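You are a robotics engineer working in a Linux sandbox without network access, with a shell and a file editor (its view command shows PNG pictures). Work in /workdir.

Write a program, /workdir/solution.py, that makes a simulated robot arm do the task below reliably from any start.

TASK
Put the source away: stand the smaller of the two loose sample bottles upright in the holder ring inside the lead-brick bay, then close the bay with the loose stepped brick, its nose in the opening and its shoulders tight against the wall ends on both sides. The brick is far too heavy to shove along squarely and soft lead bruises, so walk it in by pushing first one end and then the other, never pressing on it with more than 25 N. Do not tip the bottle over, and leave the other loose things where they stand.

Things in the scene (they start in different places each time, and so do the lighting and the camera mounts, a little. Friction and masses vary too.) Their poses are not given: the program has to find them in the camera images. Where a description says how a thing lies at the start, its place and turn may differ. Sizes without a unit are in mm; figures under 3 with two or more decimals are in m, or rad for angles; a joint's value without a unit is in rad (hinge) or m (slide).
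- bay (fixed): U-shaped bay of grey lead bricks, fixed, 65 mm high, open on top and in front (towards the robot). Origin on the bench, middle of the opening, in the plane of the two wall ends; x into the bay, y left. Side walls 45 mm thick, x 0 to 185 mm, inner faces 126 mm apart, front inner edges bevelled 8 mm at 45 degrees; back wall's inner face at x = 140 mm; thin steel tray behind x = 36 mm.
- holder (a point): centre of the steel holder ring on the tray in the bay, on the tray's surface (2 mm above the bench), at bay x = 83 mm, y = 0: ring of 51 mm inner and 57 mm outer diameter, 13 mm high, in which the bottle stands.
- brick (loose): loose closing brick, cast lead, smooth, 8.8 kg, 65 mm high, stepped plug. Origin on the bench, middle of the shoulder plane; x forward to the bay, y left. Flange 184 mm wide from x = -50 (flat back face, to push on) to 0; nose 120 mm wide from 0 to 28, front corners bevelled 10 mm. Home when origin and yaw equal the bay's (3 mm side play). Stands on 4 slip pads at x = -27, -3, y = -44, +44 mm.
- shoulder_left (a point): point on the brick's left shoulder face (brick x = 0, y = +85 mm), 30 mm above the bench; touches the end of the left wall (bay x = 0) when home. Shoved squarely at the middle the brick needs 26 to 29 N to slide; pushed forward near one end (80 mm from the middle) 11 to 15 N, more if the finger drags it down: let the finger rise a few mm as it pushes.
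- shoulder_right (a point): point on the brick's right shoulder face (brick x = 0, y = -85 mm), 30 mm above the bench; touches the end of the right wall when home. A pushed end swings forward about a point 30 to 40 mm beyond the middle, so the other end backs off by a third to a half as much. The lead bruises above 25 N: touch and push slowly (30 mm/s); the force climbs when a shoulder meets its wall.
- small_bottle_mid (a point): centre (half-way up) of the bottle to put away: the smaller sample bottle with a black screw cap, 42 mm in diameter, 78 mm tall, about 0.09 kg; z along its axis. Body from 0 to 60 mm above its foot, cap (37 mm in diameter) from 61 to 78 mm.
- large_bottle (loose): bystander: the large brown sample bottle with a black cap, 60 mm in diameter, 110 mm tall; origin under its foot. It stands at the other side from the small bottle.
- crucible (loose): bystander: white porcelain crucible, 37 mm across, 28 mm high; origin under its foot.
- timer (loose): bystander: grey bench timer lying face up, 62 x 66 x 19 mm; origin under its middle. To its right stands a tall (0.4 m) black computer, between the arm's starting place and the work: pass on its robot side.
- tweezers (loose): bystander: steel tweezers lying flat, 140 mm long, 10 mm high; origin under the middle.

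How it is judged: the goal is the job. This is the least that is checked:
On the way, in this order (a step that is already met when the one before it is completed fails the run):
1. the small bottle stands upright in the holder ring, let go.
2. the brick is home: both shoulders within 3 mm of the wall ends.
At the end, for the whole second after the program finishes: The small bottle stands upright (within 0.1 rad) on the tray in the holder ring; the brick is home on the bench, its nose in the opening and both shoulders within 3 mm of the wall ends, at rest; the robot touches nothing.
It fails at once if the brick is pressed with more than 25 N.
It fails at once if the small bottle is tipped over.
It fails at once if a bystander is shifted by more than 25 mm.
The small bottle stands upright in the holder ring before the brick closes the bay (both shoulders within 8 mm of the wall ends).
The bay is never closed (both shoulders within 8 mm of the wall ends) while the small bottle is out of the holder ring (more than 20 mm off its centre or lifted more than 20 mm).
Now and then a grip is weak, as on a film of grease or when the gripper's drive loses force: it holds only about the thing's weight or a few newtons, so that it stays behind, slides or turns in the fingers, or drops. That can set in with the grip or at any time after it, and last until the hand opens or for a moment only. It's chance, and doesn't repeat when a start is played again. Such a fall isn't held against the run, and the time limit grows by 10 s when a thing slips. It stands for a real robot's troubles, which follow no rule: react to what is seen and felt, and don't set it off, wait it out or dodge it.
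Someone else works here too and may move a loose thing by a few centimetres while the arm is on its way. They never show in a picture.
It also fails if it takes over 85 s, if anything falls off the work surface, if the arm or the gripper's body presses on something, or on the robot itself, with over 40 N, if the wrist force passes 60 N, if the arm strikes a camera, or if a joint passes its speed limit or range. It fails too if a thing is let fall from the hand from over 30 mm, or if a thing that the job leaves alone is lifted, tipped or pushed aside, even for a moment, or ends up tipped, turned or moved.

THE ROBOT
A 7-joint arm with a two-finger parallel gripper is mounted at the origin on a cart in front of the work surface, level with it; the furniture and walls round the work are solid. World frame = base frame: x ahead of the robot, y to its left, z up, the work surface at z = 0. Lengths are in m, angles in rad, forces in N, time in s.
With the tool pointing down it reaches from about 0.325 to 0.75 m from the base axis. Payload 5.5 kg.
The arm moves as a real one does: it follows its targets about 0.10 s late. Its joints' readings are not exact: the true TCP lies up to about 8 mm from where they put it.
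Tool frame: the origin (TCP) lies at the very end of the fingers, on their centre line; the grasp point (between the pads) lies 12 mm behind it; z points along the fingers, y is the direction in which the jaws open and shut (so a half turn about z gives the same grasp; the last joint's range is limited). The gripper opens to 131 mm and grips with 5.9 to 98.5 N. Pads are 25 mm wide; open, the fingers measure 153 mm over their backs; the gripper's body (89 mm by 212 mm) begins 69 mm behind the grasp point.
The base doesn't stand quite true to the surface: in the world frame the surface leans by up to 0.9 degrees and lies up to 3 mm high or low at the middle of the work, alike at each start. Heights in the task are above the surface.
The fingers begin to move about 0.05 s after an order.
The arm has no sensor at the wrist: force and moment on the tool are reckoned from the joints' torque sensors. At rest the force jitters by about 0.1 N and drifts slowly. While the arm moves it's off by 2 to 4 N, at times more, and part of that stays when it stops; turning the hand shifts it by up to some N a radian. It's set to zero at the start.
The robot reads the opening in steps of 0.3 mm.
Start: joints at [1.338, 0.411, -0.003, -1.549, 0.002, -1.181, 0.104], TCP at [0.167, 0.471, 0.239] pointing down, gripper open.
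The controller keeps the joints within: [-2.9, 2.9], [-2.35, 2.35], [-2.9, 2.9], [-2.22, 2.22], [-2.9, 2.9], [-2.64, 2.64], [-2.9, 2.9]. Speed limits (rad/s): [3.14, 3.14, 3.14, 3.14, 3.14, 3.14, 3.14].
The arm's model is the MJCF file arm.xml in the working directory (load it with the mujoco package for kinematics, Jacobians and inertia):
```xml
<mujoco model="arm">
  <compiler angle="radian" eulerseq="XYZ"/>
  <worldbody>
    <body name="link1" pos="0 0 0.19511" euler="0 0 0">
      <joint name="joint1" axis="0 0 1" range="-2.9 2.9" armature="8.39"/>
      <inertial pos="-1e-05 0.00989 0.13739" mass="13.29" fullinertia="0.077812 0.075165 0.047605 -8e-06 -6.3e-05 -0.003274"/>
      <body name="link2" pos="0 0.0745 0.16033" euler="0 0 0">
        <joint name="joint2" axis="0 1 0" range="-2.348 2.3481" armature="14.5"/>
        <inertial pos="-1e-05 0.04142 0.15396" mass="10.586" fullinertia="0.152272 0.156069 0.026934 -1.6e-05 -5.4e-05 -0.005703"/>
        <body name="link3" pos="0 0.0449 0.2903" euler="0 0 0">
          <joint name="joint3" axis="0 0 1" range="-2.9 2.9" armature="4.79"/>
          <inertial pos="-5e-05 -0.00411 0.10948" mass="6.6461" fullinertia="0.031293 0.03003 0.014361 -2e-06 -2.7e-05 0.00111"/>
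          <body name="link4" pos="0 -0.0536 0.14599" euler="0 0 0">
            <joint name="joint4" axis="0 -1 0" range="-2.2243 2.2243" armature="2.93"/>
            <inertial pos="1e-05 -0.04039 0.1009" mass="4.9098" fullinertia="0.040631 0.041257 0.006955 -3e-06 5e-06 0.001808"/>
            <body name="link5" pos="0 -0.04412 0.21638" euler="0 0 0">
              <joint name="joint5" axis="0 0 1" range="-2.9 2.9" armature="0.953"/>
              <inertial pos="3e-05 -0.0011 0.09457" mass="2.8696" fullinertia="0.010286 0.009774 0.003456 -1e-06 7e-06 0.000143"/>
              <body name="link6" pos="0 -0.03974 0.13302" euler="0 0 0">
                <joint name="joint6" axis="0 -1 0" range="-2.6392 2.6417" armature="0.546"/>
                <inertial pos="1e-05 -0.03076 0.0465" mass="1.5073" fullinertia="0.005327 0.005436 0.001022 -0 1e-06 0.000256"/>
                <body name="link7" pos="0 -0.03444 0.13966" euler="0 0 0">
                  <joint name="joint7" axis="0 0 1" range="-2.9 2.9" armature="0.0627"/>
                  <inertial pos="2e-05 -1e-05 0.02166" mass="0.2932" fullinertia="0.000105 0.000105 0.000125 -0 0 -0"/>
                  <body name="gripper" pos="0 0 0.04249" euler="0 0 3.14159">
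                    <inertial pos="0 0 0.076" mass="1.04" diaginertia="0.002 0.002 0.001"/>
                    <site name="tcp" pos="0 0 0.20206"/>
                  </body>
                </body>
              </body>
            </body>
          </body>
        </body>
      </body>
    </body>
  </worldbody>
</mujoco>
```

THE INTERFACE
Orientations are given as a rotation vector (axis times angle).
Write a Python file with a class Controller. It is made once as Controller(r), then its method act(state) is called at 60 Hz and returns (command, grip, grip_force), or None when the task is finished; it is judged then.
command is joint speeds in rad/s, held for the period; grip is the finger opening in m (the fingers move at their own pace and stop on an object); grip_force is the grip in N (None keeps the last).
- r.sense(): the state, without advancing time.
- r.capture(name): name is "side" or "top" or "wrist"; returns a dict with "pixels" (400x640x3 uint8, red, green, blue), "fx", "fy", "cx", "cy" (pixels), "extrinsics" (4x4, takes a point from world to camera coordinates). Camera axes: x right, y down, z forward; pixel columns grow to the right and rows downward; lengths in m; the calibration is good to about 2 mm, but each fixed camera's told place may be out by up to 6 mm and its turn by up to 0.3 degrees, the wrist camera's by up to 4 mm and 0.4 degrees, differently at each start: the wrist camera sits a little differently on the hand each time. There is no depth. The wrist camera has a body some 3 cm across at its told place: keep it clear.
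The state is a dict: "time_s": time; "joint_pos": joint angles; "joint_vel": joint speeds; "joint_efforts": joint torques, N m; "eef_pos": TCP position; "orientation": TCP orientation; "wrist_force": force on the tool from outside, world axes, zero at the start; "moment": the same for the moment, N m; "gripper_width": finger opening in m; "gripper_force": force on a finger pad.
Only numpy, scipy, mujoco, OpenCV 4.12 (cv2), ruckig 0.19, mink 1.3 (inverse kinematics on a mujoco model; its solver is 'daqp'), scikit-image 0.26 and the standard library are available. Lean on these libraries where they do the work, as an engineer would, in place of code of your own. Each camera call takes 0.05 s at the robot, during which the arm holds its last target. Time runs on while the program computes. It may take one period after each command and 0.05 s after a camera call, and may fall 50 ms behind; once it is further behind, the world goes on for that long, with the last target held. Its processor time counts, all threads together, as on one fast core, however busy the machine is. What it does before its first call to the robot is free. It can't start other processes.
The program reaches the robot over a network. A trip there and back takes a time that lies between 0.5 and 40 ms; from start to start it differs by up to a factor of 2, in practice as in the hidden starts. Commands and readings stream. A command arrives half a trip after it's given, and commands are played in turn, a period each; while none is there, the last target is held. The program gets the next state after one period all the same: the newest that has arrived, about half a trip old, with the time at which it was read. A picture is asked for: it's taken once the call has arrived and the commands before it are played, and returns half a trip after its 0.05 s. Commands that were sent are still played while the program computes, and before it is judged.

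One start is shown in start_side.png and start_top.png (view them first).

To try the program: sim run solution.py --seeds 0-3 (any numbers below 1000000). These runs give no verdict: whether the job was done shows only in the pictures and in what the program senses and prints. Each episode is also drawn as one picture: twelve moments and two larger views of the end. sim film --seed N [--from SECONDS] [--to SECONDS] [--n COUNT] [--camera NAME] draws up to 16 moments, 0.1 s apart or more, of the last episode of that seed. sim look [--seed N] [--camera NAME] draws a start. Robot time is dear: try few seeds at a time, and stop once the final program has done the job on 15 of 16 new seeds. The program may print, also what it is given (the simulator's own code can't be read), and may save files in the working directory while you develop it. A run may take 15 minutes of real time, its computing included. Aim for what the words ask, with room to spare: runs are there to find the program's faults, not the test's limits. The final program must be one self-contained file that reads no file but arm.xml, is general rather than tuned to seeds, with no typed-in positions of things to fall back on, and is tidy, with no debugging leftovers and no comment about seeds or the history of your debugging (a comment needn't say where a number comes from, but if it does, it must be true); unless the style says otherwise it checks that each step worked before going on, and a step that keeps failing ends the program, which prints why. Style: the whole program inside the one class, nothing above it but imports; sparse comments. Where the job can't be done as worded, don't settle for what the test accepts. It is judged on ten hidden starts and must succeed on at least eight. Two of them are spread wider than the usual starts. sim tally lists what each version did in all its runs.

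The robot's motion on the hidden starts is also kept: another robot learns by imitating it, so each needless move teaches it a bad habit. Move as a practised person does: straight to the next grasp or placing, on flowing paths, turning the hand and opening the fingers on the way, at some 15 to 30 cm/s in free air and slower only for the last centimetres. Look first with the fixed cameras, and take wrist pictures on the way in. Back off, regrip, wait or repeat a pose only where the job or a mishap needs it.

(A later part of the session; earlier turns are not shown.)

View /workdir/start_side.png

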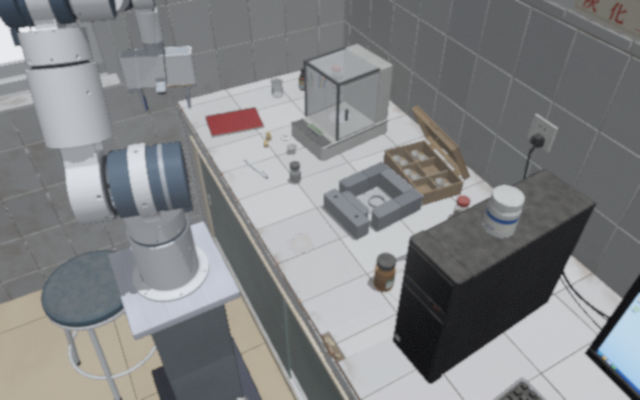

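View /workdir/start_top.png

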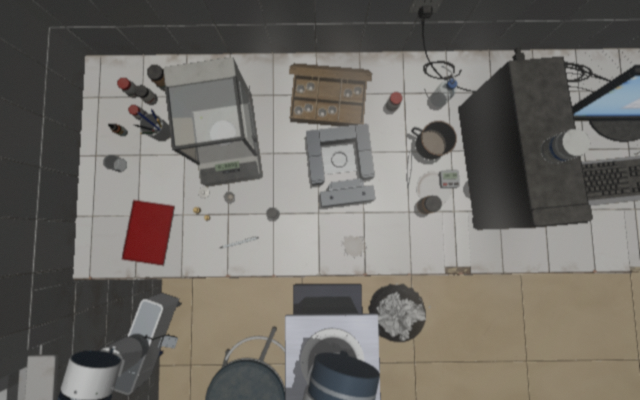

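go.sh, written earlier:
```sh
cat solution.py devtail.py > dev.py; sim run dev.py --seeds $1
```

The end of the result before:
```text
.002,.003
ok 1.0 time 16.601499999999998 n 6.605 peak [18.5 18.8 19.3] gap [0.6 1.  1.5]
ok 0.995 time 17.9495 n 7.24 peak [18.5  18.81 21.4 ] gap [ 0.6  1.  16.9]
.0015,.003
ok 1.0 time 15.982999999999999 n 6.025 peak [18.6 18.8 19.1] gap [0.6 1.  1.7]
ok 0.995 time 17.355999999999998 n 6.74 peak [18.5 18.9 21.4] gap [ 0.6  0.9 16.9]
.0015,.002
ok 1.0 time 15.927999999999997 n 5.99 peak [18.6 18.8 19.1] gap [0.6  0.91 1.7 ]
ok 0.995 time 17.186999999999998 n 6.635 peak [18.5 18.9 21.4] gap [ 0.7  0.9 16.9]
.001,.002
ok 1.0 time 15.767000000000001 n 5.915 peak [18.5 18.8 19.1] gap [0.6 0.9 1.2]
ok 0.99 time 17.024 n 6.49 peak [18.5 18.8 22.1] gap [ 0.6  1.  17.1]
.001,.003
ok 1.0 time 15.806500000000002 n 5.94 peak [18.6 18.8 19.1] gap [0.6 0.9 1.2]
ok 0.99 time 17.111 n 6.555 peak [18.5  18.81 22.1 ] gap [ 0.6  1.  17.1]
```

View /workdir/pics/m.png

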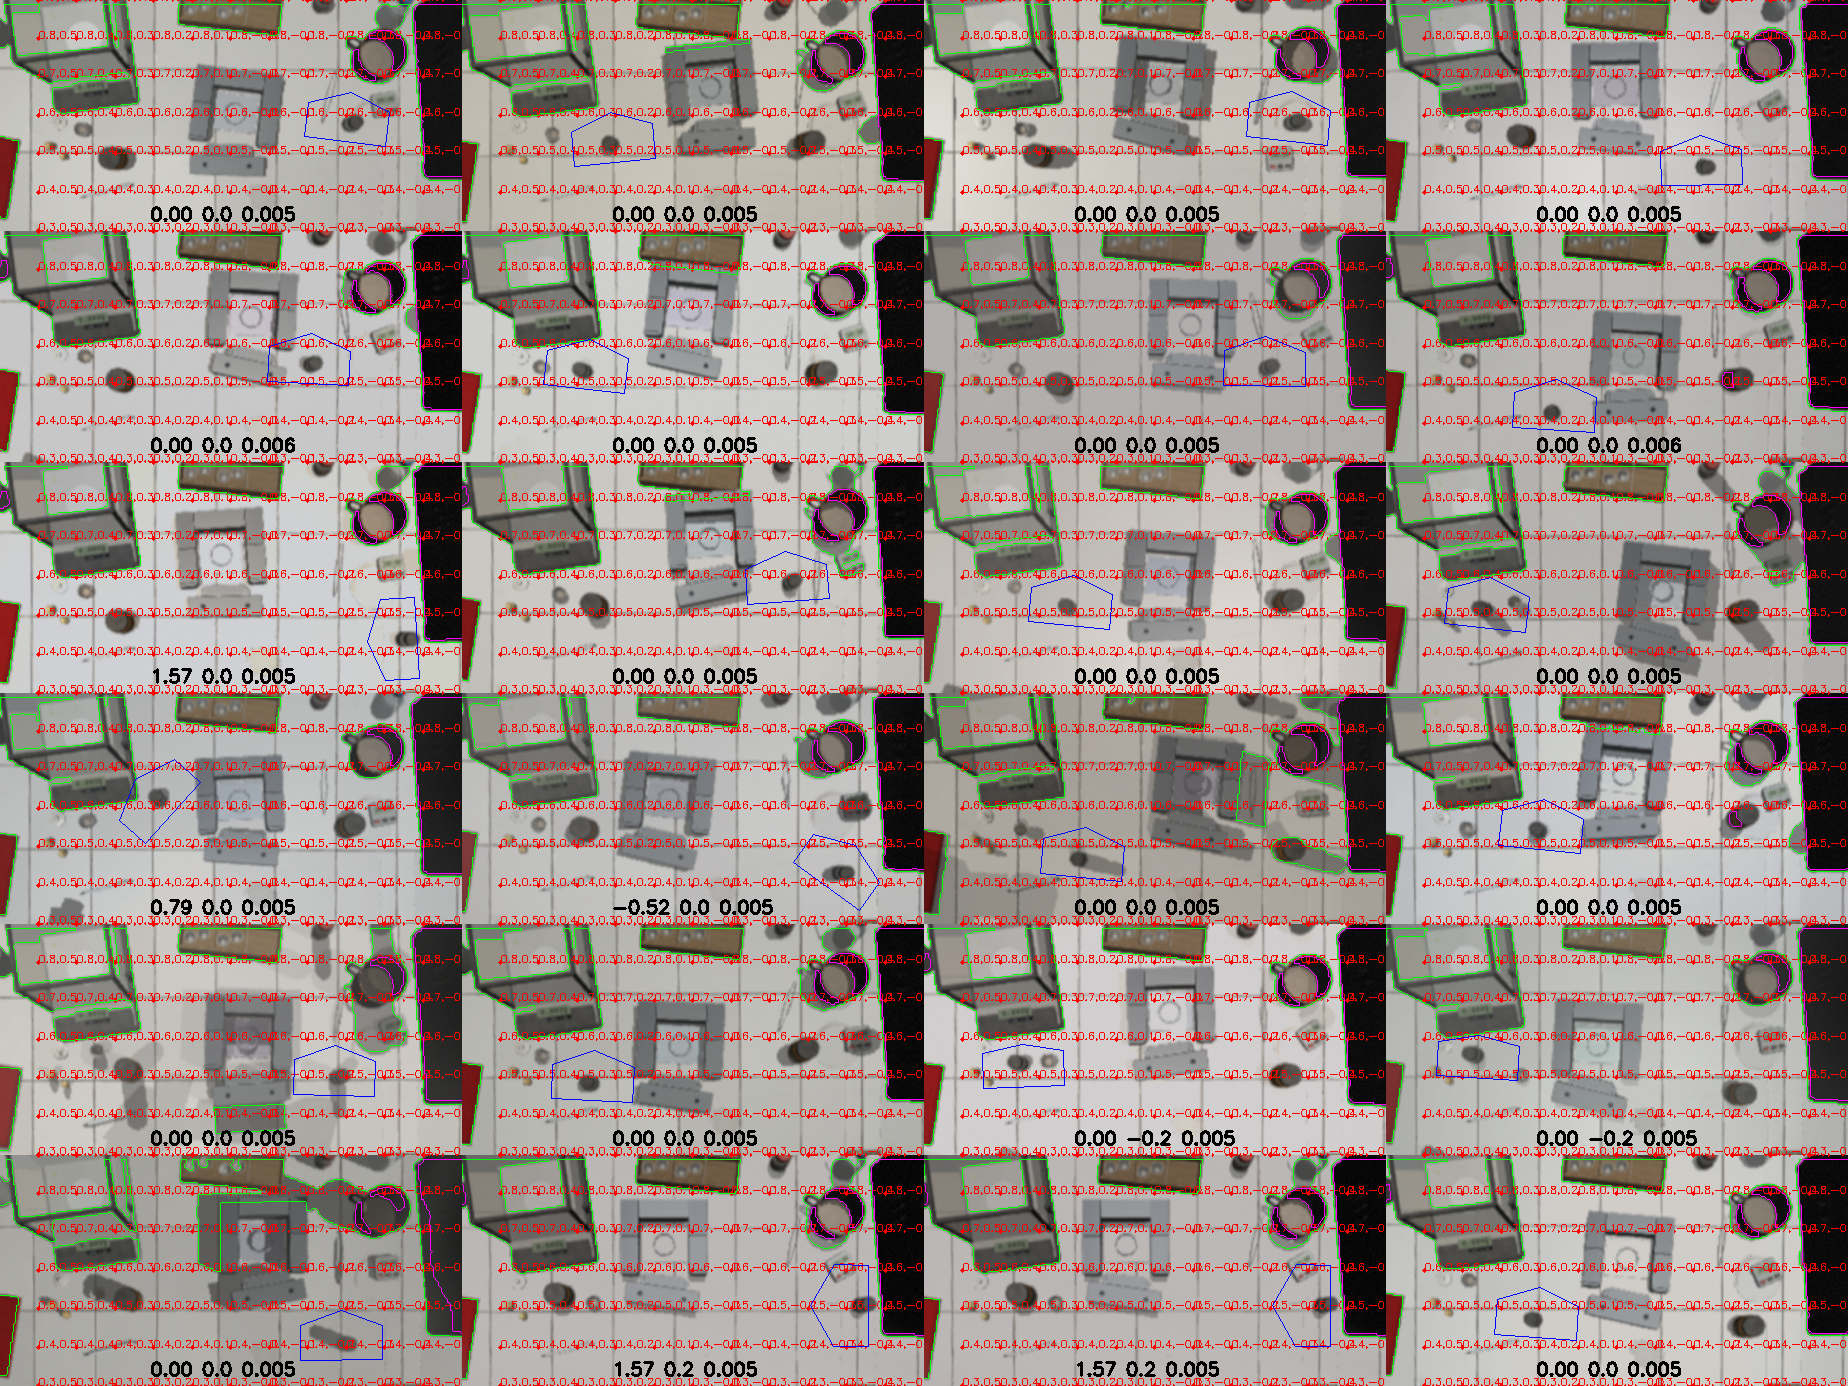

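```bash
cd /workdir && cat -n solution.py | sed -n 1,400p
```

```bash
cd /workdir && cat -n solution.py | sed -n 400,800p; cat go.sh; cat devtail.py
```

```text
     1	from collections import deque
     2	
     3	import cv2
     4	import mink
     5	import mujoco
     6	import numpy as np
     7	import ruckig
     8	from scipy.spatial.transform import Rotation
     9	from skimage.feature import peak_local_max
    10	
    11	
    12	import os
    13	MM=eval(os.environ.get('MM','(.002,.003)'))
    14	class Controller:
    15	    """Stands the small bottle in the holder ring, then walks the brick home.
    16	
    17	    The job is a generator that yields once per control period. A hand pose is
    18	    (x, y, z, yaw, lean); a thing's pose is (x, y, z, roll, pitch, yaw); a bottle is
    19	    given by the point under its foot. A side is 1 for left and -1 for right.
    20	    """
    21	
    22	    DT = 1 / 60
    23	    BAY = np.array([(0, 71), (0, 108), (185, 108), (185, -108), (0, -108), (0, -71),
    24	                    (8, -63), (140, -63), (140, 63), (8, 63)]) / 1000
    25	    BRICK = np.array([(-50, 92), (0, 92), (0, 60), (18, 60), (28, 50), (28, -50),
    26	                      (18, -60), (0, -60), (0, -92), (-50, -92)]) / 1000
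    27	    LEAD_TOP = 0.065
    28	    HOLDER = np.array([0.083, 0, 0.002])
    29	    BOTTLE_WIDTH, BOTTLE_TOP, CAP_BOTTOM = 0.042, 0.078, 0.061
    30	    SEATED = 0.0105                             # a foot that stops higher over the tray is on the ring
    31	    CAP_RADIUS = 0.0174                         # of the ribbed cap's outline in a picture
    32	    CLEAR_ROWS = 258                            # below this row the wrist camera sees the hand
    33	    WIDE, READY, NARROW = 0.131, 0.085, 0.064   # finger openings
    34	    GENTLE, FIRM = 15.0, 40.0                   # grip forces
    35	    GRASP_HEIGHT, CARRY_HEIGHT, PUSH_HEIGHT = 0.036, 0.100, 0.033
    36	    FINGER = np.array([0.012, 0.070])           # pushing edge of the open left finger
    37	    PUSH_POINT = np.array([-0.050, 0.079])      # on the brick's left end
    38	    PIVOT = np.array([-0.015, -0.033])          # on the brick, while its left end is pushed
    39	    PUSH_LIMIT, SEAT_LIMIT, STEER_FORCE = 18.5, 17.0, 6.5
    40	    SWING_STEP = 0.01
    41	
    42	    def __init__(self, r):
    43	        self.r = r
    44	        model = mujoco.MjModel.from_xml_path("arm.xml")
    45	        self.arm = mink.Configuration(model)
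    46	        self.reach = mink.FrameTask("tcp", "site", position_cost=1.0, orientation_cost=0.1)
    47	        self.posture = mink.PostureTask(model, cost=[0, 0, 0.004, 0, 0, 0, 0])
    48	        self.posture.set_target(np.zeros(7))
    49	        self.limits = [mink.ConfigurationLimit(model, min_distance_from_limits=0.02),
    50	                       mink.VelocityLimit(model, {f"joint{i}": 2.2 for i in range(1, 8)})]
    51	        self.otg = ruckig.Ruckig(5, self.DT)
    52	        self.plan = ruckig.InputParameter(5)
    53	        self.plan.synchronization = ruckig.Synchronization.No
    54	        self.step = ruckig.OutputParameter(5)
    55	        self.bay_edges = self.outline(self.BAY)
    56	        holes = [self.circle(radius, self.LEAD_TOP, 20) + [-0.025, y, 0, 0, 0, 0]
    57	                 for y in (-0.055, 0.055) for radius in (0.0032, 0.006)]
    58	        self.brick_edges = np.vstack([self.outline(self.BRICK), *holes])
    59	
    60	        self.state = r.sense()
    61	        self.arm.update(self.state["joint_pos"])
    62	        self.plan.current_position = self.hand()
    63	        self.move(self.hand())
    64	        self.sent = deque([self.arm.q] * 12, maxlen=12)
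    65	        self.forces = deque(maxlen=8)
    66	        self.opening, self.squeeze = self.WIDE, self.GENTLE
    67	        self.pushing = False
    68	        self.mount_error = np.zeros(3)
    69	        self.job = self.run()
    70	
    71	    def act(self, state):
    72	        self.state = state
    73	        self.forces.append(state["wrist_force"])
    74	        try:
    75	            next(self.job)
    76	        except StopIteration:
    77	            return None
    78	        return self.servo(), self.opening, self.squeeze
    79	
    80	    def run(self):
    81	        try:
    82	            self.survey()
    83	            yield from self.stow_bottle()
    84	            yield from self.close_bay()
    85	            print("Done: the bottle is in the holder and the bay is closed.")
    86	        except RuntimeError as error:
    87	            print(f"Stopped: {error}.")
    88	            self.drive(np.zeros(5))
    89	            yield from self.wait(0.4)
    90	
    91	    def survey(self):
    92	        top = self.look("top")
    93	        middle = np.array([0.09, 0, 0, 0, 0, 0])
    94	        bay = self.search(top, self.bay_edges - middle, np.array([0.6, 0, 0, 0, 0, 0]),
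    95	                          0.24, np.arange(-0.6, 0.61, 0.06), 0.004)
    96	        bay[:2] -= self.turn(bay[5]) @ middle[:2]
    97	        self.bay, fit = self.refine(top, self.bay_edges, bay, (0.02, 0.001, 0.003, 0.2), (2, 1.5))
    98	        if fit < 0.5:
    99	            raise RuntimeError("the bay was not found")
   100	        self.brick = self.search_brick(top, 0.003)
   101	        bottles = self.find_caps(top, np.array([0.52, 0, 0]), (0.24, 0.56), 0.002, from_afar=True)
   102	        if not bottles:
   103	            raise RuntimeError("the small bottle was not found")
   104	        self.bottle = bottles[0]
   105	        # Black things are the computer and a tall mug. Grey ones, like the balance, may be shadows too.
   106	        self.tall_things = self.find_things(top, -1.1, 0.012, 0.0008)
   107	        self.bulky_things = self.find_things(top, -0.25, 0.012, 0.012)
   108	        self.calibrate_wrist()
   109	
   110	    # The bottle
   111	
   112	    def stow_bottle(self):
   113	        for _ in range(4):
   114	            if (yield from self.pick()) and (yield from self.carry()) and (yield from self.set_in()):
   115	                return
   116	            yield from self.find_again()
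   117	            if self.in_holder(self.bottle):
   118	                return
   119	        raise RuntimeError("the bottle could not be stood in the holder")
   120	
   121	    def pick(self):
   122	        self.opening = self.READY
   123	        yield from self.swing_to(self.choose_grasp(0.135))
   124	        yield from self.until(lambda: self.remaining() < 0.001 or self.remaining() < 0.055 and self.cap_in_view())
   125	        for _ in range(4):
   126	            seen = self.sight_bottle(0.07, [self.bottle[2]])
   127	            if seen is None:
   128	                if self.remaining() < 0.001:
   129	                    return False
   130	                yield from self.arrive()
   131	                continue
   132	            self.bottle = seen
   133	            hover = self.choose_grasp(self.BOTTLE_TOP + 0.014)
   134	            self.move(hover, 0.25, climb=0.08)
   135	            if self.remaining(height=False) < 0.008:
   136	                break
   137	            yield from self.until(lambda: self.remaining(height=False) < 0.002 and self.remaining() < 0.025)
   138	        else:
   139	            return False
   140	        self.grasp = hover - [0, 0, self.BOTTLE_TOP + 0.014 - self.GRASP_HEIGHT, 0, 0]
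   141	        self.opening = self.NARROW
   142	        self.move(self.grasp, 0.1, climb=0.15)
   143	        yield from self.arrive(0.003)
   144	        return (yield from self.grip_and_lift())
   145	
   146	    def choose_grasp(self, height):
   147	        """The least turned hand pose over the bottle that clears its neighbours."""
   148	        box = np.array([(x, y) for x in (-1, 0, 1) for y in (-1, -0.5, 0, 0.5, 1) if 1 in (abs(x), abs(y))])
   149	        yaw_now, lean_now = self.pose()[3:]
   150	
   151	        def lack(points, things, margin):
   152	            return np.clip(margin - self.clearance(points, things), 0, 0.06)
   153	
   154	        options = []
   155	        for offset in np.linspace(-np.pi / 2, np.pi / 2, 13):
   156	            frame = np.array([*self.bottle, 0, 0, self.bay[5] + offset])
   157	            fingers = self.place2(frame, box * [0.013, self.NARROW / 2 + 0.011])
   158	            cost = (abs(offset) + 0.2 * abs(frame[5] - yaw_now) + 300 * lack(fingers, self.lead(), 0.012)
   159	                    + 200 * lack(fingers, self.bulky_things, 0.012))
   160	            for lean in (0.0, 0.2, -0.2):
   161	                camera = [0.085 + 0.17 * lean, 0]
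   162	                body = self.place2(frame, np.vstack([box * [0.045, 0.106] + [0.07 * lean, 0], camera]))
   163	                crowding = 300 * lack(body, self.tall_things, 0.022) + 80 * lack(body, self.bulky_things, 0.005)
   164	                options.append((cost + crowding + 3 * abs(lean) + abs(lean - lean_now), frame[5], lean))
   165	        _, yaw, lean = min(options)
   166	        xy = self.bottle[:2] - self.turn(yaw) @ [0.012 * lean, 0]
   167	        return np.array([*xy, self.bottle[2] + height, yaw, lean])
   168	
   169	    def lead(self):
   170	        return [self.place2(self.bay, self.BAY), self.place2(self.brick, self.BRICK)]
   171	
   172	    def grip_and_lift(self):
   173	        """Lifts the bottle off; if the grip gives way, sets it back and takes hold again."""
   174	        for _ in range(3):
   175	            self.opening, self.squeeze = 0.0, self.GENTLE
   176	            yield from self.until(lambda: self.state["gripper_width"] < self.BOTTLE_WIDTH + 0.002, 1.0)
   177	            yield from self.wait(0.1)
   178	            if not self.holding():
   179	                return False
   180	            self.foot = self.to_hand(self.bottle) * [1, 0, 1]
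   181	            if not self.slipping():
   182	                rest = self.force()[2]
   183	                top = self.hand_for_foot(self.CARRY_HEIGHT, *self.grasp[3:])[2]
   184	                self.move([*self.grasp[:2], top, *self.grasp[3:]], 0.25)
   185	                yield from self.until(lambda: self.slipping() or self.remaining() < 0.03)
   186	                if not self.slipping():
   187	                    return True
   188	                self.move(self.grasp, 0.07, brisk=True)
   189	                yield from self.until(lambda: not self.holding() or self.remaining() < 1e-4
   190	                                      or self.force(2)[2] > rest + 12)
   191	                if not self.holding():
   192	                    return False
   193	                self.drive(np.zeros(5))
   194	                yield from self.wait(0.1)
   195	            self.opening = self.NARROW
   196	            yield from self.until(lambda: self.state["gripper_width"] > self.NARROW - 0.01, 1.0)
   197	            self.move(self.grasp, 0.1)
   198	            yield from self.arrive(0.003)
   199	        return False
   200	
   201	    def carry(self):
   202	        """Goes across first and outwards last, clear of what stands beside the bay."""
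   203	        # The hand turns square to the bay, unless its lean would then put the wrist out of reach.
   204	        for yaw in np.linspace(self.bay[5], self.grasp[3], 7):
   205	            if np.linalg.norm(self.holder()[:2] + self.turn(yaw) @ [0.38 * self.grasp[4], 0]) < 0.75:
   206	                break
   207	        self.carried = (yaw, self.grasp[4])
   208	        across = self.hand_for_foot(self.CARRY_HEIGHT, *self.carried)
   209	        across[0] -= 0.8 * max(across[0] - self.pose()[0], 0)
   210	        self.move(across, climb=0.25)
   211	        yield from self.until(lambda: self.watch_grip() or self.on_cap() or self.remaining(height=False) < 0.085)
   212	        if not self.on_cap():
   213	            self.move(self.hand_for_foot(self.CARRY_HEIGHT, *self.carried), climb=0.25)
   214	            yield from self.until(lambda: self.watch_grip() or self.on_cap() or self.remaining() < 0.006)
   215	        if self.on_cap() and self.holding():
   216	            self.foot[2] += 0.027
   217	            self.move(self.hand_for_foot(self.CARRY_HEIGHT - 0.01, *self.carried), climb=0.25)
   218	            yield from self.until(lambda: self.watch_grip() or self.remaining() < 0.006)
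   219	        return self.holding()
   220	
   221	    def set_in(self):
   222	        """Lowers the bottle into the ring, lets go and checks that it stands there."""
   223	        yield from self.must_see(self.sight_holder, "the bay")
   224	        self.squeeze = self.GENTLE
   225	        self.move(self.hand_for_foot(0.024, *self.carried), 0.1, climb=0.15)
   226	        yield from self.until(lambda: self.remaining() < 0.004 or not self.holding())
   227	        for nudge in (0.0, 0.003, -0.003):
   228	            if not self.holding():
   229	                return False
   230	            yield from self.must_see(self.sight_holder, "the bay")
   231	            self.foot[0] += nudge
   232	            if (yield from self.touch_down()) < self.SEATED:
   233	                break
   234	            self.move(self.hand_for_foot(0.024, *self.carried), 0.1)
   235	            yield from self.arrive()
   236	        else:
   237	            raise RuntimeError("the bottle keeps landing on the ring")
   238	        self.bottle = self.holder()
   239	        self.opening = self.NARROW
   240	        yield from self.until(lambda: self.state["gripper_width"] > self.BOTTLE_WIDTH + 0.004, 1.0)
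   241	        self.move([*self.pose()[:2], self.bay[2] + 0.115, *self.pose()[3:]], 0.25)
   242	        yield from self.until(lambda: self.remaining() < 0.012)
   243	        seen = self.sight_bottle(0.03, [self.bottle[2]])
   244	        return seen is not None and self.in_holder(seen)
   245	
   246	    def touch_down(self):
   247	        """Lowers the bottle until it is felt to stand; returns its foot's height over the tray."""
   248	        rest = self.force()[2]
   249	        goal = self.hand_for_foot(-0.006, *self.carried)
   250	
   251	        def landed():
   252	            return self.force(2)[2] > rest + 4.5 or not self.holding()
   253	
   254	        for speed, left in ((0.04, 0.016), (0.014, 1e-4)):
   255	            self.move(goal, 0.05, climb=speed, brisk=True)
   256	            yield from self.until(lambda: landed() or self.remaining() < left)
   257	        self.move([*self.pose()[:2], self.hand()[2], *self.pose()[3:]], 0.05, brisk=True)
   258	        yield from self.wait(0.1)
   259	        return (self.from_hand(self.foot) - self.holder())[2]
   260	
   261	    def find_again(self):
   262	        """Stops, opens and looks for the bottle from above where it was last."""
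   263	        print("The bottle is not where it should be; looking for it.")
   264	        self.opening, attitude = self.NARROW, self.pose()[3:]
   265	        height = self.bay[2] + 0.17
   266	        self.move([*self.pose()[:2], height, *attitude], 0.25)
   267	        yield from self.until(lambda: self.remaining() < 0.04)
   268	        self.opening = self.READY
   269	        self.move([*(self.bottle[:2] - [0.02, 0]), height, *attitude], 0.2, climb=0.25)
   270	        yield from self.arrive(0.003)
   271	        for _ in range(2):
   272	            seen = self.sight_bottle(0.11, [self.bay[2], self.bay[2] + self.LEAD_TOP])
   273	            if seen is not None:
   274	                self.bottle = seen
   275	                return
   276	            yield from self.wait(0.7)
   277	        raise RuntimeError("the bottle is not to be seen standing upright")
   278	
   279	    def watch_grip(self):
   280	        """Grips harder if the bottle slips and keeps track of it; True once it is gone."""
   281	        if not self.holding():
   282	            return True
   283	        self.bottle = np.append(self.from_hand(self.foot)[:2], self.bay[2])
   284	        if self.slipping():
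   285	            self.squeeze = self.FIRM
   286	        return False
   287	
   288	    def holding(self):
   289	        return 0.031 < self.state["gripper_width"] < self.BOTTLE_WIDTH + 0.006
   290	
   291	    def on_cap(self):
   292	        return self.state["gripper_width"] < self.BOTTLE_WIDTH - 0.0035
   293	
   294	    def slipping(self):
   295	        return self.on_cap() or self.state["gripper_force"] < self.GENTLE / 2
   296	
   297	    def hand_for_foot(self, height, yaw, lean):
   298	        """The hand pose that puts the held bottle's foot at a height over the holder."""
   299	        offset = self.attitude(yaw, lean) @ self.foot
   300	        return np.array([*(self.holder() + [0, 0, height] - offset), yaw, lean])
   301	
   302	    def holder(self):
   303	        return self.place3(self.bay, self.HOLDER)
   304	
   305	    def in_holder(self, foot):
   306	        offset = foot - self.holder()
   307	        return np.linalg.norm(offset[:2]) < 0.008 and offset[2] < self.SEATED
   308	
   309	    # The brick
   310	
   311	    def close_bay(self):
   312	        behind = self.place2(self.bay, np.array([-0.10, 0]))
   313	        self.move([*behind, self.bay[2] + 0.115, self.bay[5], 0], climb=0.25)
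   314	        yield from self.until(lambda: self.hand()[2] > self.bay[2] + 0.09)
   315	        self.opening = self.WIDE
   316	        yield from self.until(lambda: self.remaining() < 0.015)
   317	        yield from self.must_see(self.sight_brick, "the brick")
   318	        side = max((1, -1), key=lambda end: self.plan_stroke(end)[-1])
   319	        start = self.push_pose(side, 0.009)
   320	        self.move([*start[:2], self.bay[2] + self.LEAD_TOP + 0.015, *start[3:]], 0.2, climb=0.1)
   321	        yield from self.until(lambda: self.remaining(height=False) < 0.003)
   322	        self.move(start, 0.1, climb=0.15)
   323	        yield from self.until(lambda: self.remaining() < 0.012)
   324	        yield from self.must_see(self.sight_brick, "the brick")
   325	        for _ in range(2):
   326	            self.move(self.push_pose(side, 0.005), 0.1)
   327	            yield from self.arrive()
   328	            self.tare = self.force()
   329	            yield from self.walk(side)
   330	            self.move(self.pose() + [*(self.turn(self.bay[5]) @ [-0.03, 0]), 0, 0, 0], 0.12)
   331	            yield from self.arrive(0.01)
   332	            yield from self.must_see(self.sight_brick, "the brick")
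   333	            left, right = self.gaps()
   334	            if max(left, right) < 0.002:
   335	                return
   336	            side = 1 if left > right else -1
   337	        raise RuntimeError("the brick is not home after walking it in")
   338	
   339	    def walk(self, side):
   340	        stalled = 0
   341	        for _ in range(24):
   342	            before = self.gaps()
   343	            blocked = yield from self.stroke(side, min(stalled, 2))
   344	            yield from self.must_see(self.sight_brick, "the brick")
   345	            gaps = self.gaps()
   346	            moved = np.abs(gaps - before).max()
   347	            if blocked and gaps.max() < 0.002 and moved < 0.0024:
   348	                return
   349	            stalled = stalled + 1 if moved < 0.001 else 0
   350	            if stalled > 5:
   351	                break
   352	            side = -side
   353	            self.move(self.push_pose(side, 0.002), 0.08)
   354	            yield from self.arrive(0.004)
   355	            rest = self.force(4)
   356	            if self.state["gripper_force"] < 0.3 and np.linalg.norm(rest - self.tare) < 5:
   357	                self.tare = (self.tare + rest) / 2
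   358	        raise RuntimeError("the brick will not go home within the allowed force")
   359	
   360	    def push_pose(self, side, standoff):
   361	        """One open finger just behind an end of the brick, the other turned well clear."""
   362	        mirror = np.array([1, side])
   363	        yaw = self.brick[5] - side * 0.06
   364	        finger = self.place2(self.brick, (self.PUSH_POINT - [standoff, 0]) * mirror)
   365	        xy = finger - self.turn(yaw) @ (self.FINGER * mirror)
   366	        return np.array([*xy, self.bay[2] + self.PUSH_HEIGHT, yaw, -0.03])
   367	
   368	    def stroke(self, side, effort):
   369	        """Swings one end of the brick forward; returns whether it ran up against the bay.
   370	
   371	        The finger slows as the force builds. effort, from 0 to 2, pushes harder but more slowly.
   372	        """
   373	        mirror = np.array([1, side])
   374	        steer, free, wall, swing = self.plan_stroke(side)
   375	        face = self.place2(self.brick, self.PUSH_POINT * mirror)
   376	        pivot = self.place2(self.brick, self.PIVOT * mirror)
   377	        setback, lever = (self.PIVOT - self.PUSH_POINT) * [1, -1]
   378	        ceiling = self.hand()[2] + 0.012
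   379	        self.pushing = True
   380	        for _ in range(round(8 / self.DT)):
   381	            hand = self.hand()
   382	            finger = self.turn(hand[3]) @ (self.FINGER * mirror)
   383	            angle = (hand[:2] + finger - face) @ self.turn(self.brick[5])[:, 0] / lever
   384	            axes = self.turn(self.brick[5] - side * max(angle, 0))
   385	            push = self.tare - self.force(2)
   386	            ahead, aside = push[:2] @ axes
   387	            # With one finger touching, the pad force reads about half of the push.
   388	            load = max(np.linalg.norm(push), 2 * self.state["gripper_force"])
   389	            limit = (self.PUSH_LIMIT if angle < wall - 0.03 or effort else self.SEAT_LIMIT) + effort
   390	            if load > limit or angle > swing - 0.02:
   391	                break
   392	            if angle < free - 0.06 and not effort:
   393	                speed = min(0.003 * (limit + 2 - load), 0.023)
   394	            else:
   395	                speed = min(0.0018 * (limit + 2 - load), 0.008 if effort and load > 8 else 0.014)
   396	            bite = np.clip(ahead / 10, 0, 1)
   397	            # The finger follows the end's arc, bears towards the bay's middle and rises.
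   398	            sideways = (bite * speed * (side * setback + 0.011 * steer) / lever
   399	                        + (bite > 0.15) * (1 - bite) * speed * 0.5 * steer
   400	                        + bite * 0.0016 * (bite * steer * self.STEER_FORCE - aside))
```

```text
   400	                        + bite * 0.0016 * (bite * steer * self.STEER_FORCE - aside))
   401	            drift = side * (hand[:2] + finger - pivot) @ axes[:, 1] - lever
   402	            if abs(drift) > 0.008 and side * sideways * drift > 0:
   403	                sideways = 0
   404	            rise = bite * 0.0005 * (1.5 - push[2]) * (hand[2] < ceiling)
   405	            spin = -side * bite * speed / lever
   406	            xy = axes @ [speed, sideways] - spin * np.array([-finger[1], finger[0]])
   407	            self.drive([*xy, rise, spin, 0])
   408	            yield
   409	        self.move(self.pose() - [*(0.003 * axes[:, 0]), 0, 0, 0], 0.06, brisk=True)
   410	        yield from self.wait(0.1)
   411	        return load > limit
   412	
   413	    def plan_stroke(self, side):
   414	        """Returns the steering (-1 to 1) and three angles: surely free, to the wall, and to swing.
   415	
   416	        A nose corner that lands on a wall's bevel wedges the brick, so a stroke is cut short
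   417	        where the next one could no longer bring its own corner in clear of the bevel.
   418	        """
   419	        start = np.array([*self.local2(self.bay, self.brick[:2]), self.brick[5] - self.bay[5]])
   420	        steer, poses, snag = self.foresee(start, side)
   421	        last = index = len(poses) - 1
   422	        free = self.SWING_STEP * min(snag, last)
   423	        while index > 6:
   424	            _, following, snag = self.foresee(poses[index], -side)
   425	            if snag == len(following):
   426	                break
   427	            index -= 1
   428	        to_the_wall = index > last - 2
   429	        return steer, free, self.SWING_STEP * last, self.SWING_STEP * index + 0.15 * to_the_wall
   430	
   431	    def foresee(self, start, side):
   432	        """Steering, brick poses (x, y, yaw in the bay) up to the wall, and the first on a bevel."""
   433	        half_width, (along, across) = self.BRICK[1, 1], self.PIVOT
   434	        to_wall = max((side * half_width * start[2] - start[0]) / (half_width - across), 0.12)
   435	        drift = side * across * (np.cos(start[2]) - np.cos(start[2] - side * to_wall))
   436	        off_centre = start[1] + along * start[2] + drift
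   437	        # A sideways push moves the pivot, and further towards the back face than towards the nose.
   438	        shift = 0.011 if side * off_centre > 0 else 0.004
   439	        steer = np.clip(-off_centre / (shift * to_wall), -1, 1)
   440	        yaws = start[2] - side * np.arange(0, 0.55, self.SWING_STEP)
   441	        spin = np.exp(1j * yaws)
   442	        pivot = complex(along + side * steer * shift, side * across)
   443	        origins = complex(*start[:2]) + pivot * (spin[0] - spin)
   444	        shoulder, corner = (origins + complex(x, side * y) * spin for x, y in self.BRICK[[1, 3]])
   445	        count = max(1, np.count_nonzero(shoulder.real < 0))
   446	        bevel, wall = self.BAY[9]
   447	        overlap = side * corner.imag - wall - np.maximum(bevel - corner.real, 0)
   448	        snags = (overlap > -MM[0]) & (corner.real < bevel + MM[1])
   449	        poses = np.column_stack([origins.real, origins.imag, yaws])[:count]
   450	        return steer, poses, min(np.append(snags, True).argmax(), count)
   451	
   452	    def gaps(self):
   453	        shoulders = self.place2(self.brick, np.array([(0, 0.085), (0, -0.085)]))
   454	        return -self.local2(self.bay, shoulders)[:, 0]
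   455	
   456	    # Motion
   457	
   458	    def move(self, goal, speed=0.28, climb=None, brisk=False, turn_early=False):
   459	        """Heads straight for a hand pose; given a climb speed, the height goes at its own pace."""
   460	        way = np.abs(goal - self.pose())
   461	        way[3:] *= 1.3 if turn_early else 1
   462	        top_speed = np.array([speed, speed, speed, 1.5, 0.6])
   463	        length = np.linalg.norm(way[:3] if climb is None else way[:2])
   464	        duration = max(length / speed, *(way / top_speed)[3:], 0.05)
   465	        pace = np.maximum(way / duration, 0.05 * top_speed)
   466	        pace = np.maximum(pace, np.minimum(np.abs(self.plan.current_velocity), top_speed))
   467	        share = np.clip(pace / top_speed, 0.5, 1)
   468	        if climb is not None:
   469	            pace[2], share[2] = climb, 1
   470	        self.plan.control_interface = ruckig.ControlInterface.Position
   471	        self.plan.target_position = goal
   472	        self.plan.target_velocity = np.zeros(5)
   473	        self.plan.max_velocity = pace
   474	        self.plan.max_acceleration = np.array([1, 1, 1, 5, 3]) * (1.5 if brisk else share)
   475	        self.plan.max_jerk = jerk = np.array([1, 1, 1, 6, 4]) * (100.0 if brisk else 10 * share)
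   476	        # Acceleration left over from the last move must not carry the hand off this one.
   477	        allowed = np.sqrt(0.3 * jerk * pace)
   478	        self.plan.current_acceleration = np.clip(self.plan.current_acceleration, -allowed, allowed)
   479	
   480	    def drive(self, velocity):
   481	        self.move(self.pose(), brisk=True)
   482	        self.plan.control_interface = ruckig.ControlInterface.Velocity
   483	        self.plan.target_velocity = velocity
   484	
   485	    def swing_to(self, goal):
   486	        """Heads for a far goal, bowing out where the straight way passes too near the base."""
   487	        way = goal - self.pose()
   488	        share = -self.pose()[:2] @ way[:2] / max(way[:2] @ way[:2], 1e-6)
   489	        via = self.pose() + share * way
   490	        if 0 < share < 1 and np.linalg.norm(via[:2]) < 0.38:
   491	            via[:2] *= 0.41 / np.linalg.norm(via[:2])
   492	            self.move(via)
   493	            yield from self.until(lambda: self.remaining() < 0.09)
   494	        self.move(goal, turn_early=True)
   495	
   496	    def servo(self):
   497	        self.otg.update(self.plan, self.step)
   498	        self.step.pass_to_input(self.plan)
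   499	        pose = self.pose()
   500	        self.reach.set_target(mink.SE3.from_rotation_and_translation(
   501	            mink.SO3.from_matrix(self.attitude(*pose[3:])), pose[:3]))
   502	        speeds = mink.solve_ik(self.arm, [self.reach, self.posture], self.DT, "daqp",
   503	                               damping=1e-6, limits=self.limits)
   504	        self.arm.integrate_inplace(speeds, self.DT)
   505	        self.sent.append(self.arm.q)
   506	        if self.pushing:
   507	            return speeds
   508	        # Trim the steady error: the joints should lie on the path sent a moment ago.
   509	        old, new, joints = self.sent[0], self.sent[6], self.state["joint_pos"]
   510	        way = new - old
   511	        error = old + np.clip((joints - old) @ way / (way @ way + 1e-9), 0, 1) * way - joints
   512	        return speeds + np.clip(error, -0.01, 0.01) * 2.5 / (1 + np.linalg.norm(way) / 0.03)
   513	
   514	    def until(self, done, timeout=8.0):
   515	        end = self.state["time_s"] + timeout
   516	        while not done() and self.state["time_s"] < end:
   517	            yield
   518	
   519	    def wait(self, seconds):
   520	        for _ in range(round(seconds / self.DT)):
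   521	            yield
   522	
   523	    def arrive(self, tolerance=0.0015):
   524	        yield from self.until(lambda: self.remaining() < 1e-4)
   525	        yield from self.until(lambda: np.linalg.norm((self.hand() - self.pose())[:3]) < tolerance, 0.25)
   526	
   527	    def remaining(self, height=True):
   528	        way = self.plan.target_position - self.pose()
   529	        return np.linalg.norm(way * [1, 1, height, 0.07, 0.07])
   530	
   531	    def force(self, samples=8):
   532	        return np.mean(list(self.forces)[-samples:], axis=0)
   533	
   534	    def pose(self):
   535	        """The commanded hand pose."""
   536	        return np.array(self.plan.current_position)
   537	
   538	    def hand(self):
   539	        """The measured hand pose."""
   540	        x_axis = self.hand_axes()[:, 0]
   541	        return np.array([*self.state["eef_pos"], np.arctan2(x_axis[1], x_axis[0]), -np.arcsin(x_axis[2])])
   542	
   543	    def hand_axes(self):
   544	        return Rotation.from_rotvec(self.state["orientation"]).as_matrix()
   545	
   546	    def to_hand(self, point):
   547	        return (point - self.state["eef_pos"]) @ self.hand_axes()
   548	
   549	    def from_hand(self, point):
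   550	        return point @ self.hand_axes().T + self.state["eef_pos"]
   551	
   552	    # Seeing
   553	
   554	    def look(self, name):
   555	        view = dict(self.r.capture(name))
   556	        view["log"] = np.log(cv2.cvtColor(view["pixels"], cv2.COLOR_RGB2GRAY).astype(np.float32) + 10)
   557	        view["rows"] = len(view["log"])
   558	        if name == "wrist":
   559	            view["rows"] = self.CLEAR_ROWS
   560	            view["extrinsics"] = np.array(view["extrinsics"])
   561	            view["extrinsics"][:3, 3] += self.mount_error
   562	        return view
   563	
   564	    def must_see(self, sight, name):
   565	        """Takes a sighting on the move, and once more at rest if the picture was no good."""
   566	        if not sight():
   567	            yield from self.arrive()
   568	            yield from self.wait(0.2)
   569	            if not sight():
   570	                raise RuntimeError(f"{name} cannot be made out with the wrist camera")
   571	
   572	    def calibrate_wrist(self):
   573	        """Finds how the wrist camera really sits from where the blue finger pads appear."""
   574	        view = self.look("wrist")
   575	        colour = view["pixels"] / view["pixels"][330:].mean(axis=(0, 1))
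   576	        blue = (colour[..., 2] - colour[..., 0]) / (colour[..., 2] + colour[..., 0] + 0.1)
   577	        blue = np.clip(blue, 0.09, 0.18).astype(np.float32)
   578	        pads = np.zeros(blue.shape, np.uint8)
   579	        half = self.state["gripper_width"] / 2
   580	        for side in (-1, 1):
   581	            corners = np.array([(x, side * y, z) for x in (-0.011, 0.011)
   582	                                for y in (half, half + 0.002) for z in (-0.001, -0.038)])
   583	            pixels = np.int32(self.project(view, self.from_hand(corners)) * 16)
   584	            cv2.fillConvexPoly(pads, cv2.convexHull(pixels), 255, cv2.LINE_AA, 4)
   585	        match = cv2.matchTemplate(blue[195:265, 135:485], np.float32(pads[210:250, 150:470]),
   586	                                  cv2.TM_CCOEFF_NORMED)
   587	        _, score, _, shift = cv2.minMaxLoc(match)
   588	        if score > 0.6:
   589	            self.mount_error = np.append(np.array(shift) - 15, 0) * 0.17 / view["fx"]
   590	        hand = np.eye(4)
   591	        hand[:3] = np.column_stack([self.hand_axes(), self.state["eef_pos"]])
   592	        self.hand_view = {key: view[key] for key in ("fx", "fy", "cx", "cy")}
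   593	        self.hand_view["extrinsics"] = view["extrinsics"] @ hand
   594	        self.hand_view["extrinsics"][:3, 3] += self.mount_error
   595	
   596	    def cap_in_view(self):
   597	        return self.project(self.hand_view, self.to_hand(self.bottle + [0, 0, self.BOTTLE_TOP]))[1] < 215
   598	
   599	    def find_things(self, view, shade, width, area):
   600	        """Outlines on the bench of what is darker, wider and larger than given, bar bottle and lead."""
   601	        step = 0.004
   602	        brightest = {**view, "log": np.log(view["pixels"].max(axis=2).astype(np.float32) + 10)}
   603	        image, ground = self.flatten(brightest, np.array([0.6, 0, 0]), (0.29, 0.65), step)
   604	        dark = image < np.percentile(image, 70) + shade
   605	        dark = np.uint8(dark & (np.linalg.norm(ground - self.bottle, axis=2) > 0.045))
   606	        for polygon in self.lead():
   607	            cells = np.int32((polygon - ground[0, 0, :2])[:, ::-1] / step)
   608	            cv2.fillConvexPoly(dark, cv2.convexHull(cells), 0)
   609	        dark = cv2.morphologyEx(dark, cv2.MORPH_OPEN, np.ones((round(width / step),) * 2))
   610	        contours, _ = cv2.findContours(dark, cv2.RETR_EXTERNAL, cv2.CHAIN_APPROX_SIMPLE)
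   611	        return [ground[contour[:, 0, 1], contour[:, 0, 0], :2] for contour in contours
   612	                if cv2.contourArea(contour) * step ** 2 > area]
   613	
   614	    def find_caps(self, view, near, spread, step, from_afar=False):
   615	        """Feet of the likeliest upright bottles around a point, best first.
   616	
   617	        From afar the cap is a dark spot of known shade on the bench. Close up it is a
   618	        sharp circle, which may stand out against something darker.
   619	        """
   620	        image, ground = self.flatten(view, near + [0, 0, self.BOTTLE_TOP], spread, step)
   621	        slope = self.slope(view, image, ground)
   622	        slope /= np.sqrt(np.abs(slope) ** 2 + (0.6 if from_afar else 0.4) ** 2)
   623	        rim = self.circle(self.CAP_RADIUS + 0.0007 * from_afar, 0, 48)
   624	        half, power = round(self.CAP_RADIUS / step) + 2, 1 if from_afar else 2
   625	        match = self.correlate(slope ** power, rim[:, :2] / step + half, (rim[:, 3] + 1j * rim[:, 4]) ** power, half)
   626	        shade = cv2.blur(image, (half - 2,) * 2)[half:-half, half:-half] - np.percentile(image, 80)
   627	        shades = (-1.05, -0.7) if from_afar else (-np.inf, -0.55)
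   628	        match -= 0.7 * np.minimum(np.abs(shade - np.clip(shade, *shades)), 0.35)
   629	        peaks = peak_local_max(match, 3, threshold_abs=0.3, num_peaks=3, exclude_border=False)
   630	        return [ground[row + half, column + half] - [0, 0, self.BOTTLE_TOP] for row, column in peaks]
   631	
   632	    def refine_bottle(self, view, foot, reaches):
   633	        """Fits the cap's outline: its lower rim on the side that faces the camera, else its top."""
   634	        rim = self.circle(self.CAP_RADIUS, self.BOTTLE_TOP - 0.0005, 60)
   635	        eye = np.linalg.inv(view["extrinsics"])[:3, 3]
   636	        facing = ((eye - foot - rim[:, :3]) * rim[:, 3:]).sum(axis=1) > 0
   637	        rim[facing, 2] = self.CAP_BOTTOM
   638	        pose, fit = self.refine(view, rim, np.append(foot, [0, 0, 0]), (0.02, 0.004, 1e-4, 1e-4),
   639	                                reaches, dark=facing[:, None])
   640	        return pose[:3], fit
   641	
   642	    def sight_bottle(self, spread, levels):
   643	        """The bottle, if the wrist camera sees it standing on one of the levels near its last place."""
   644	        view = self.look("wrist")
   645	        fits = [self.refine_bottle(view, foot, (4, 3, 2)) for level in levels
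   646	                for foot in self.find_caps(view, np.append(self.bottle[:2], level), (spread + 0.02,) * 2, 0.0015)]
   647	        foot, fit = max(fits, key=lambda option: option[1], default=(None, 0))
   648	        return foot if fit > 0.65 else None
   649	
   650	    def sight_holder(self):
   651	        """Measures the bay and the held bottle in one picture."""
   652	        view = self.look("wrist")
   653	        bay = self.search(view, self.bay_edges, self.bay, 0.018, self.bay[5] + np.array([-0.02, 0, 0.02]), 0.002)
   654	        bay, fit = self.refine(view, self.bay_edges, bay, (0.02, 0.005, 0.008, 0.1), (6, 4, 3, 2))
   655	        if fit < 0.45:
   656	            return False
   657	        self.bay = bay
   658	        hand = np.linalg.solve(view["extrinsics"], self.hand_view["extrinsics"])
   659	        axes, tcp = hand[:3, :3], hand[:3, 3]
   660	        held = axes @ self.foot + tcp
   661	        foot, fit = self.refine_bottle(view, held, (6, 4, 2))
   662	        if fit < 0.8 or np.linalg.norm(foot - held) > 0.005:
   663	            fits = [self.refine_bottle(view, held - [0, 0, slide], (6, 4, 2, 2))
   664	                    for slide in np.arange(-0.008, 0.045, 0.004)]
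   665	            foot, fit = max(fits, key=lambda option: option[1] - 40 * np.linalg.norm((option[0] - held)[:2]))
   666	        if fit > 0.55:
   667	            self.foot = (foot - tcp) @ axes
   668	        return True
   669	
   670	    def search_brick(self, view, step):
   671	        guess = self.bay.copy()
   672	        guess[:2] = self.place2(self.bay, np.array([-0.04, 0]))
   673	        return self.search(view, self.brick_edges, guess, 0.05, self.bay[5] + np.arange(-0.48, 0.49, 0.04), step)
   674	
   675	    def sight_brick(self):
   676	        view = self.look("wrist")
   677	        brick, fit = self.refine(view, self.brick_edges, self.search_brick(view, 0.002),
   678	                                 (0.02, 0.004, 0.008, 0.2), (8, 6, 4, 3, 2))
   679	        if fit < 0.4:
   680	            return False
   681	        self.brick = brick
   682	        self.bay[2] = brick[2] - 0.001
   683	        self.bay, _ = self.refine(view, self.bay_edges, self.bay, (0.002, 0.001, 0.003, 0.002), (6, 4, 3, 2))
   684	        return True
   685	
   686	    def search(self, view, edges, pose, spread, yaws, step):
   687	        """Coarse pose, by matching edge directions over a range of places and turns."""
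   688	        half = int(np.linalg.norm(edges[:, :2], axis=1).max() / step) + 2
   689	        image, ground = self.flatten(view, pose[:3] + [0, 0, self.LEAD_TOP], (spread + half * step,) * 2, step)
   690	        slope = self.slope(view, image, ground)
   691	        field = cv2.GaussianBlur(self.pairs(slope ** 2 / (np.abs(slope) ** 2 + 0.3 ** 2)), (0, 0), 0.7)
   692	        field = field[..., 0] + 1j * field[..., 1]
   693	        normals = edges[:, 3] + 1j * edges[:, 4]
   694	        matches = np.array([self.correlate(field, edges[:, :2] @ self.turn(yaw).T / step + half,
   695	                                           (normals * np.exp(1j * yaw)) ** 2, half) for yaw in yaws])
   696	        best, row, column = np.unravel_index(matches.argmax(), matches.shape)
   697	        return np.array([*ground[row + half, column + half, :2], *pose[2:5], yaws[best]])
   698	
   699	    def refine(self, view, edges, pose, leeway, reaches, dark=False):
   700	        """Pulls model edges onto the picture's; returns the pose and the share of edges that agree.
   701	
   702	        leeway is the expected error of the given pose: sideways, in height, in tilt and in yaw.
   703	        reaches holds the search distance in pixels of each round; dark marks edges dark inside.
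   704	        """
   705	        scale = np.array(leeway)[[0, 0, 1, 2, 2, 3]]
   706	        change = np.zeros(6)
   707	
   708	        def pixels(delta, offset=0.0):
   709	            return self.project(view, self.place3(pose + delta * scale, edges[:, :3] + offset))
   710	
   711	        for reach in reaches:
   712	            at = pixels(change)
   713	            along = pixels(change, 0.001 * np.cross([0, 0, 1], edges[:, 3:])) - at
   714	            along /= np.linalg.norm(along, axis=1, keepdims=True)
   715	            across = along @ self.turn(np.pi / 2).T
   716	            offsets = np.arange(-reach - 1, reach + 1.01, 0.25)
   717	            line = at[:, None] + offsets[:, None] * across[:, None]
   718	            profile = sum(self.sample(view, line + k * along[:, None]) for k in (-1, 0, 1)) / 3
   719	            jump = profile[:, 6:] - profile[:, :-6]
   720	            jump = np.where(dark, np.maximum(jump, 0), np.abs(jump))
   721	            offsets, middle = offsets[4:-4], jump[:, 1:-1]
   722	            peak = (middle >= jump[:, 2:]) & (middle > jump[:, :-2])
   723	            strength = peak * np.tanh(middle / 0.15) * np.exp(-0.5 * (offsets / reach) ** 2)
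   724	            visible = ((at > 3) & (at < [view["log"].shape[1] - 3, view["rows"]])).all(axis=1)
   725	            weight = strength.max(axis=1) * visible
   726	            miss = offsets[strength.argmax(axis=1)]
   727	            jacobian = np.column_stack([((pixels(change + 1e-3 * e) - at) * across).sum(axis=1) / 1e-3
   728	                                        for e in np.eye(6)])
   729	            delta = np.zeros(6)
   730	            for _ in range(6):
   731	                trust = weight / (1 + ((jacobian @ delta - miss) / (0.25 * reach)) ** 2)
   732	                delta = np.linalg.solve((jacobian.T * trust) @ jacobian + 2 * np.eye(6),
   733	                                        jacobian.T @ (trust * miss) - 2 * change)
   734	            change += delta
   735	        agree = (weight > 0.15) & (np.abs(jacobian @ delta - miss) < 0.8)
   736	        return pose + change * scale, agree.sum() / max(visible.sum(), 15)
   737	
   738	    def flatten(self, view, centre, spread, step):
   739	        """The picture laid out on a level plane, and the world point of each cell."""
   740	        x, y = (np.arange(-round(s / step), round(s / step) + 1) * step for s in spread)
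   741	        ground = np.stack(np.meshgrid(x, y, [0.0], indexing="ij"), axis=-1)[:, :, 0] + centre
   742	        return cv2.GaussianBlur(self.sample(view, self.project(view, ground)), (0, 0), 0.7), ground
   743	
   744	    def slope(self, view, image, ground):
   745	        """Brightness gradient of a flattened picture as x + iy, zero where the hand hides it."""
   746	        clear = self.project(view, ground)[..., 1] < view["rows"]
   747	        return (cv2.Sobel(image, -1, 0, 1) + 1j * cv2.Sobel(image, -1, 1, 0)) * clear
   748	
   749	    def correlate(self, field, cells, directions, half):
   750	        template = np.zeros((2 * half + 1,) * 2, complex)
   751	        np.add.at(template, tuple(np.round(cells).astype(int).T), directions / len(cells))
   752	        return cv2.matchTemplate(self.pairs(field), self.pairs(template), cv2.TM_CCORR)
   753	
   754	    @staticmethod
   755	    def pairs(field):
   756	        return np.dstack([field.real, field.imag]).astype(np.float32)
   757	
   758	    @staticmethod
   759	    def sample(view, pixels):
   760	        return cv2.remap(view["log"], np.float32(pixels), None, cv2.INTER_LINEAR,
   761	                         borderMode=cv2.BORDER_REPLICATE)
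   762	
   763	    @staticmethod
   764	    def project(view, points):
   765	        seen = points @ view["extrinsics"][:3, :3].T + view["extrinsics"][:3, 3]
   766	        return seen[..., :2] / seen[..., 2:] * [view["fx"], view["fy"]] + [view["cx"], view["cy"]]
   767	
   768	    # Geometry
   769	
   770	    def outline(self, polygon):
   771	        """Points and outward normals along the rounded top edge of a lead shape."""
   772	        rounding, rows = 0.0007, []
   773	        for a, b in zip(polygon, np.roll(polygon, -1, axis=0)):
   774	            length = np.linalg.norm(b - a)
   775	            normal = self.turn(np.pi / 2) @ (b - a) / length
   776	            for point in np.linspace(a, b, int(length / 0.004) + 1)[1:-1]:
   777	                rows.append([*(point - rounding * normal), self.LEAD_TOP - rounding, *normal, 0])
   778	        return np.array(rows)
   779	
   780	    @staticmethod
   781	    def circle(radius, height, count):
   782	        angles = np.linspace(0, 2 * np.pi, count, endpoint=False)
   783	        normals = np.column_stack([np.cos(angles), np.sin(angles), np.zeros(count)])
   784	        return np.hstack([radius * normals + [0, 0, height], normals])
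   785	
   786	    @staticmethod
   787	    def clearance(points, polygons):
   788	        contours = [np.float32(polygon * 1000) for polygon in polygons]
   789	        return min((-cv2.pointPolygonTest(contour, point, True) / 1000
   790	                    for point in (points * 1000).tolist() for contour in contours), default=np.inf)
   791	
   792	    @staticmethod
   793	    def turn(angle):
   794	        return np.array([[np.cos(angle), -np.sin(angle)], [np.sin(angle), np.cos(angle)]])
   795	
   796	    @staticmethod
   797	    def attitude(yaw, lean):
   798	        return Rotation.from_euler("xyz", [np.pi, lean, yaw]).as_matrix()
   799	
   800	    @staticmethod
cat solution.py devtail.py > dev.py; sim run dev.py --seeds $1

import pickle,os,time
np.set_printoptions(precision=1,suppress=True,linewidth=200)
Base=Controller
class Controller(Base):
    def __init__(s,r):
        s.L=[];s.V=[];s.E=[];super().__init__(r)
    def say(s,*a): s.E.append(a);print(f"{s.state['time_s']:.2f}",*a)
    def look(s,n):
        v=super().look(n);s.V.append(dict(name=n,t=s.state['time_s'],view={k:x for k,x in v.items() if k!='log'},fits=[]));return v
    def refine(s,view,edges,pose,*a,**k):
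        p,f=super().refine(view,edges,pose,*a,**k);s.V[-1]['fits'].append((edges,p,f,pose.copy()));return p,f
    def fits(s): return [round(float(f[2]),2) for f in s.V[-1]['fits']]
    def survey(s):
        super().survey();s.say('survey bay',s.bay*1e3,'bottle',s.bottle*1e3,'mount',s.mount_error*1e3)
    def sight_bottle(s,*a,**k):
        r=super().sight_bottle(*a,**k);s.say('bottle',None if r is None else r*1e3,s.fits(),'hand',s.state['eef_pos']*1e3);return r
    def sight_holder(s,*a,**k):
        r=super().sight_holder(*a,**k);s.say('holder',r,s.holder()*1e3,s.bay[3:]*1e3,'foot',s.foot*1e3,s.fits());return r
    def touch_down(s):
        r=yield from super().touch_down();s.say("down",(s.from_hand(s.foot)-s.holder())*1e3);return r
    def sight_brick(s,*a,**k):
        r=super().sight_brick(*a,**k);s.say('brick',np.r_[s.local2(s.bay,s.brick[:2]),(s.brick-s.bay)[[5,2]]]*1e3,'gaps',s.gaps()*1e3,'bay',s.bay[[0,1,2,5]]*1e3,s.fits(),getattr(s,'note',''));s.note='';return r
    def stroke(s,side,*a,**k):
        n=len(s.L);b=s.brick.copy();r=yield from super().stroke(side,*a,**k)
        F=np.array([s.tare-l[0]['wrist_force'] for l in s.L[n:]]);m=np.linalg.norm(F,axis=1)
        s.note=f'side {side} {np.array(a)} blocked {r} max {m.max():.1f} med {np.median(F[m>min(8,m.max()-1)],0)}';return r
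    def slipping(s):
        r=super().slipping()
        if r and s.state['time_s']>getattr(s,'ts',0)+.5: s.ts=s.state['time_s'];s.say('SLIP',s.state['gripper_force'],s.state['gripper_width'],s.state['eef_pos']*1e3)
        return r
    def act(s,st):
        out=super().act(st)
        s.L.append((st,s.pose(),s.opening,s.pushing,s.V and len(s.V),getattr(s,'tare',None)))
        if out is None:
            name=f"d/run_{s.bay[0]*1e3:.0f}_{os.getpid()}.pk";pickle.dump((s.L,s.V),open(name,'wb'));print(name)
        return out
```

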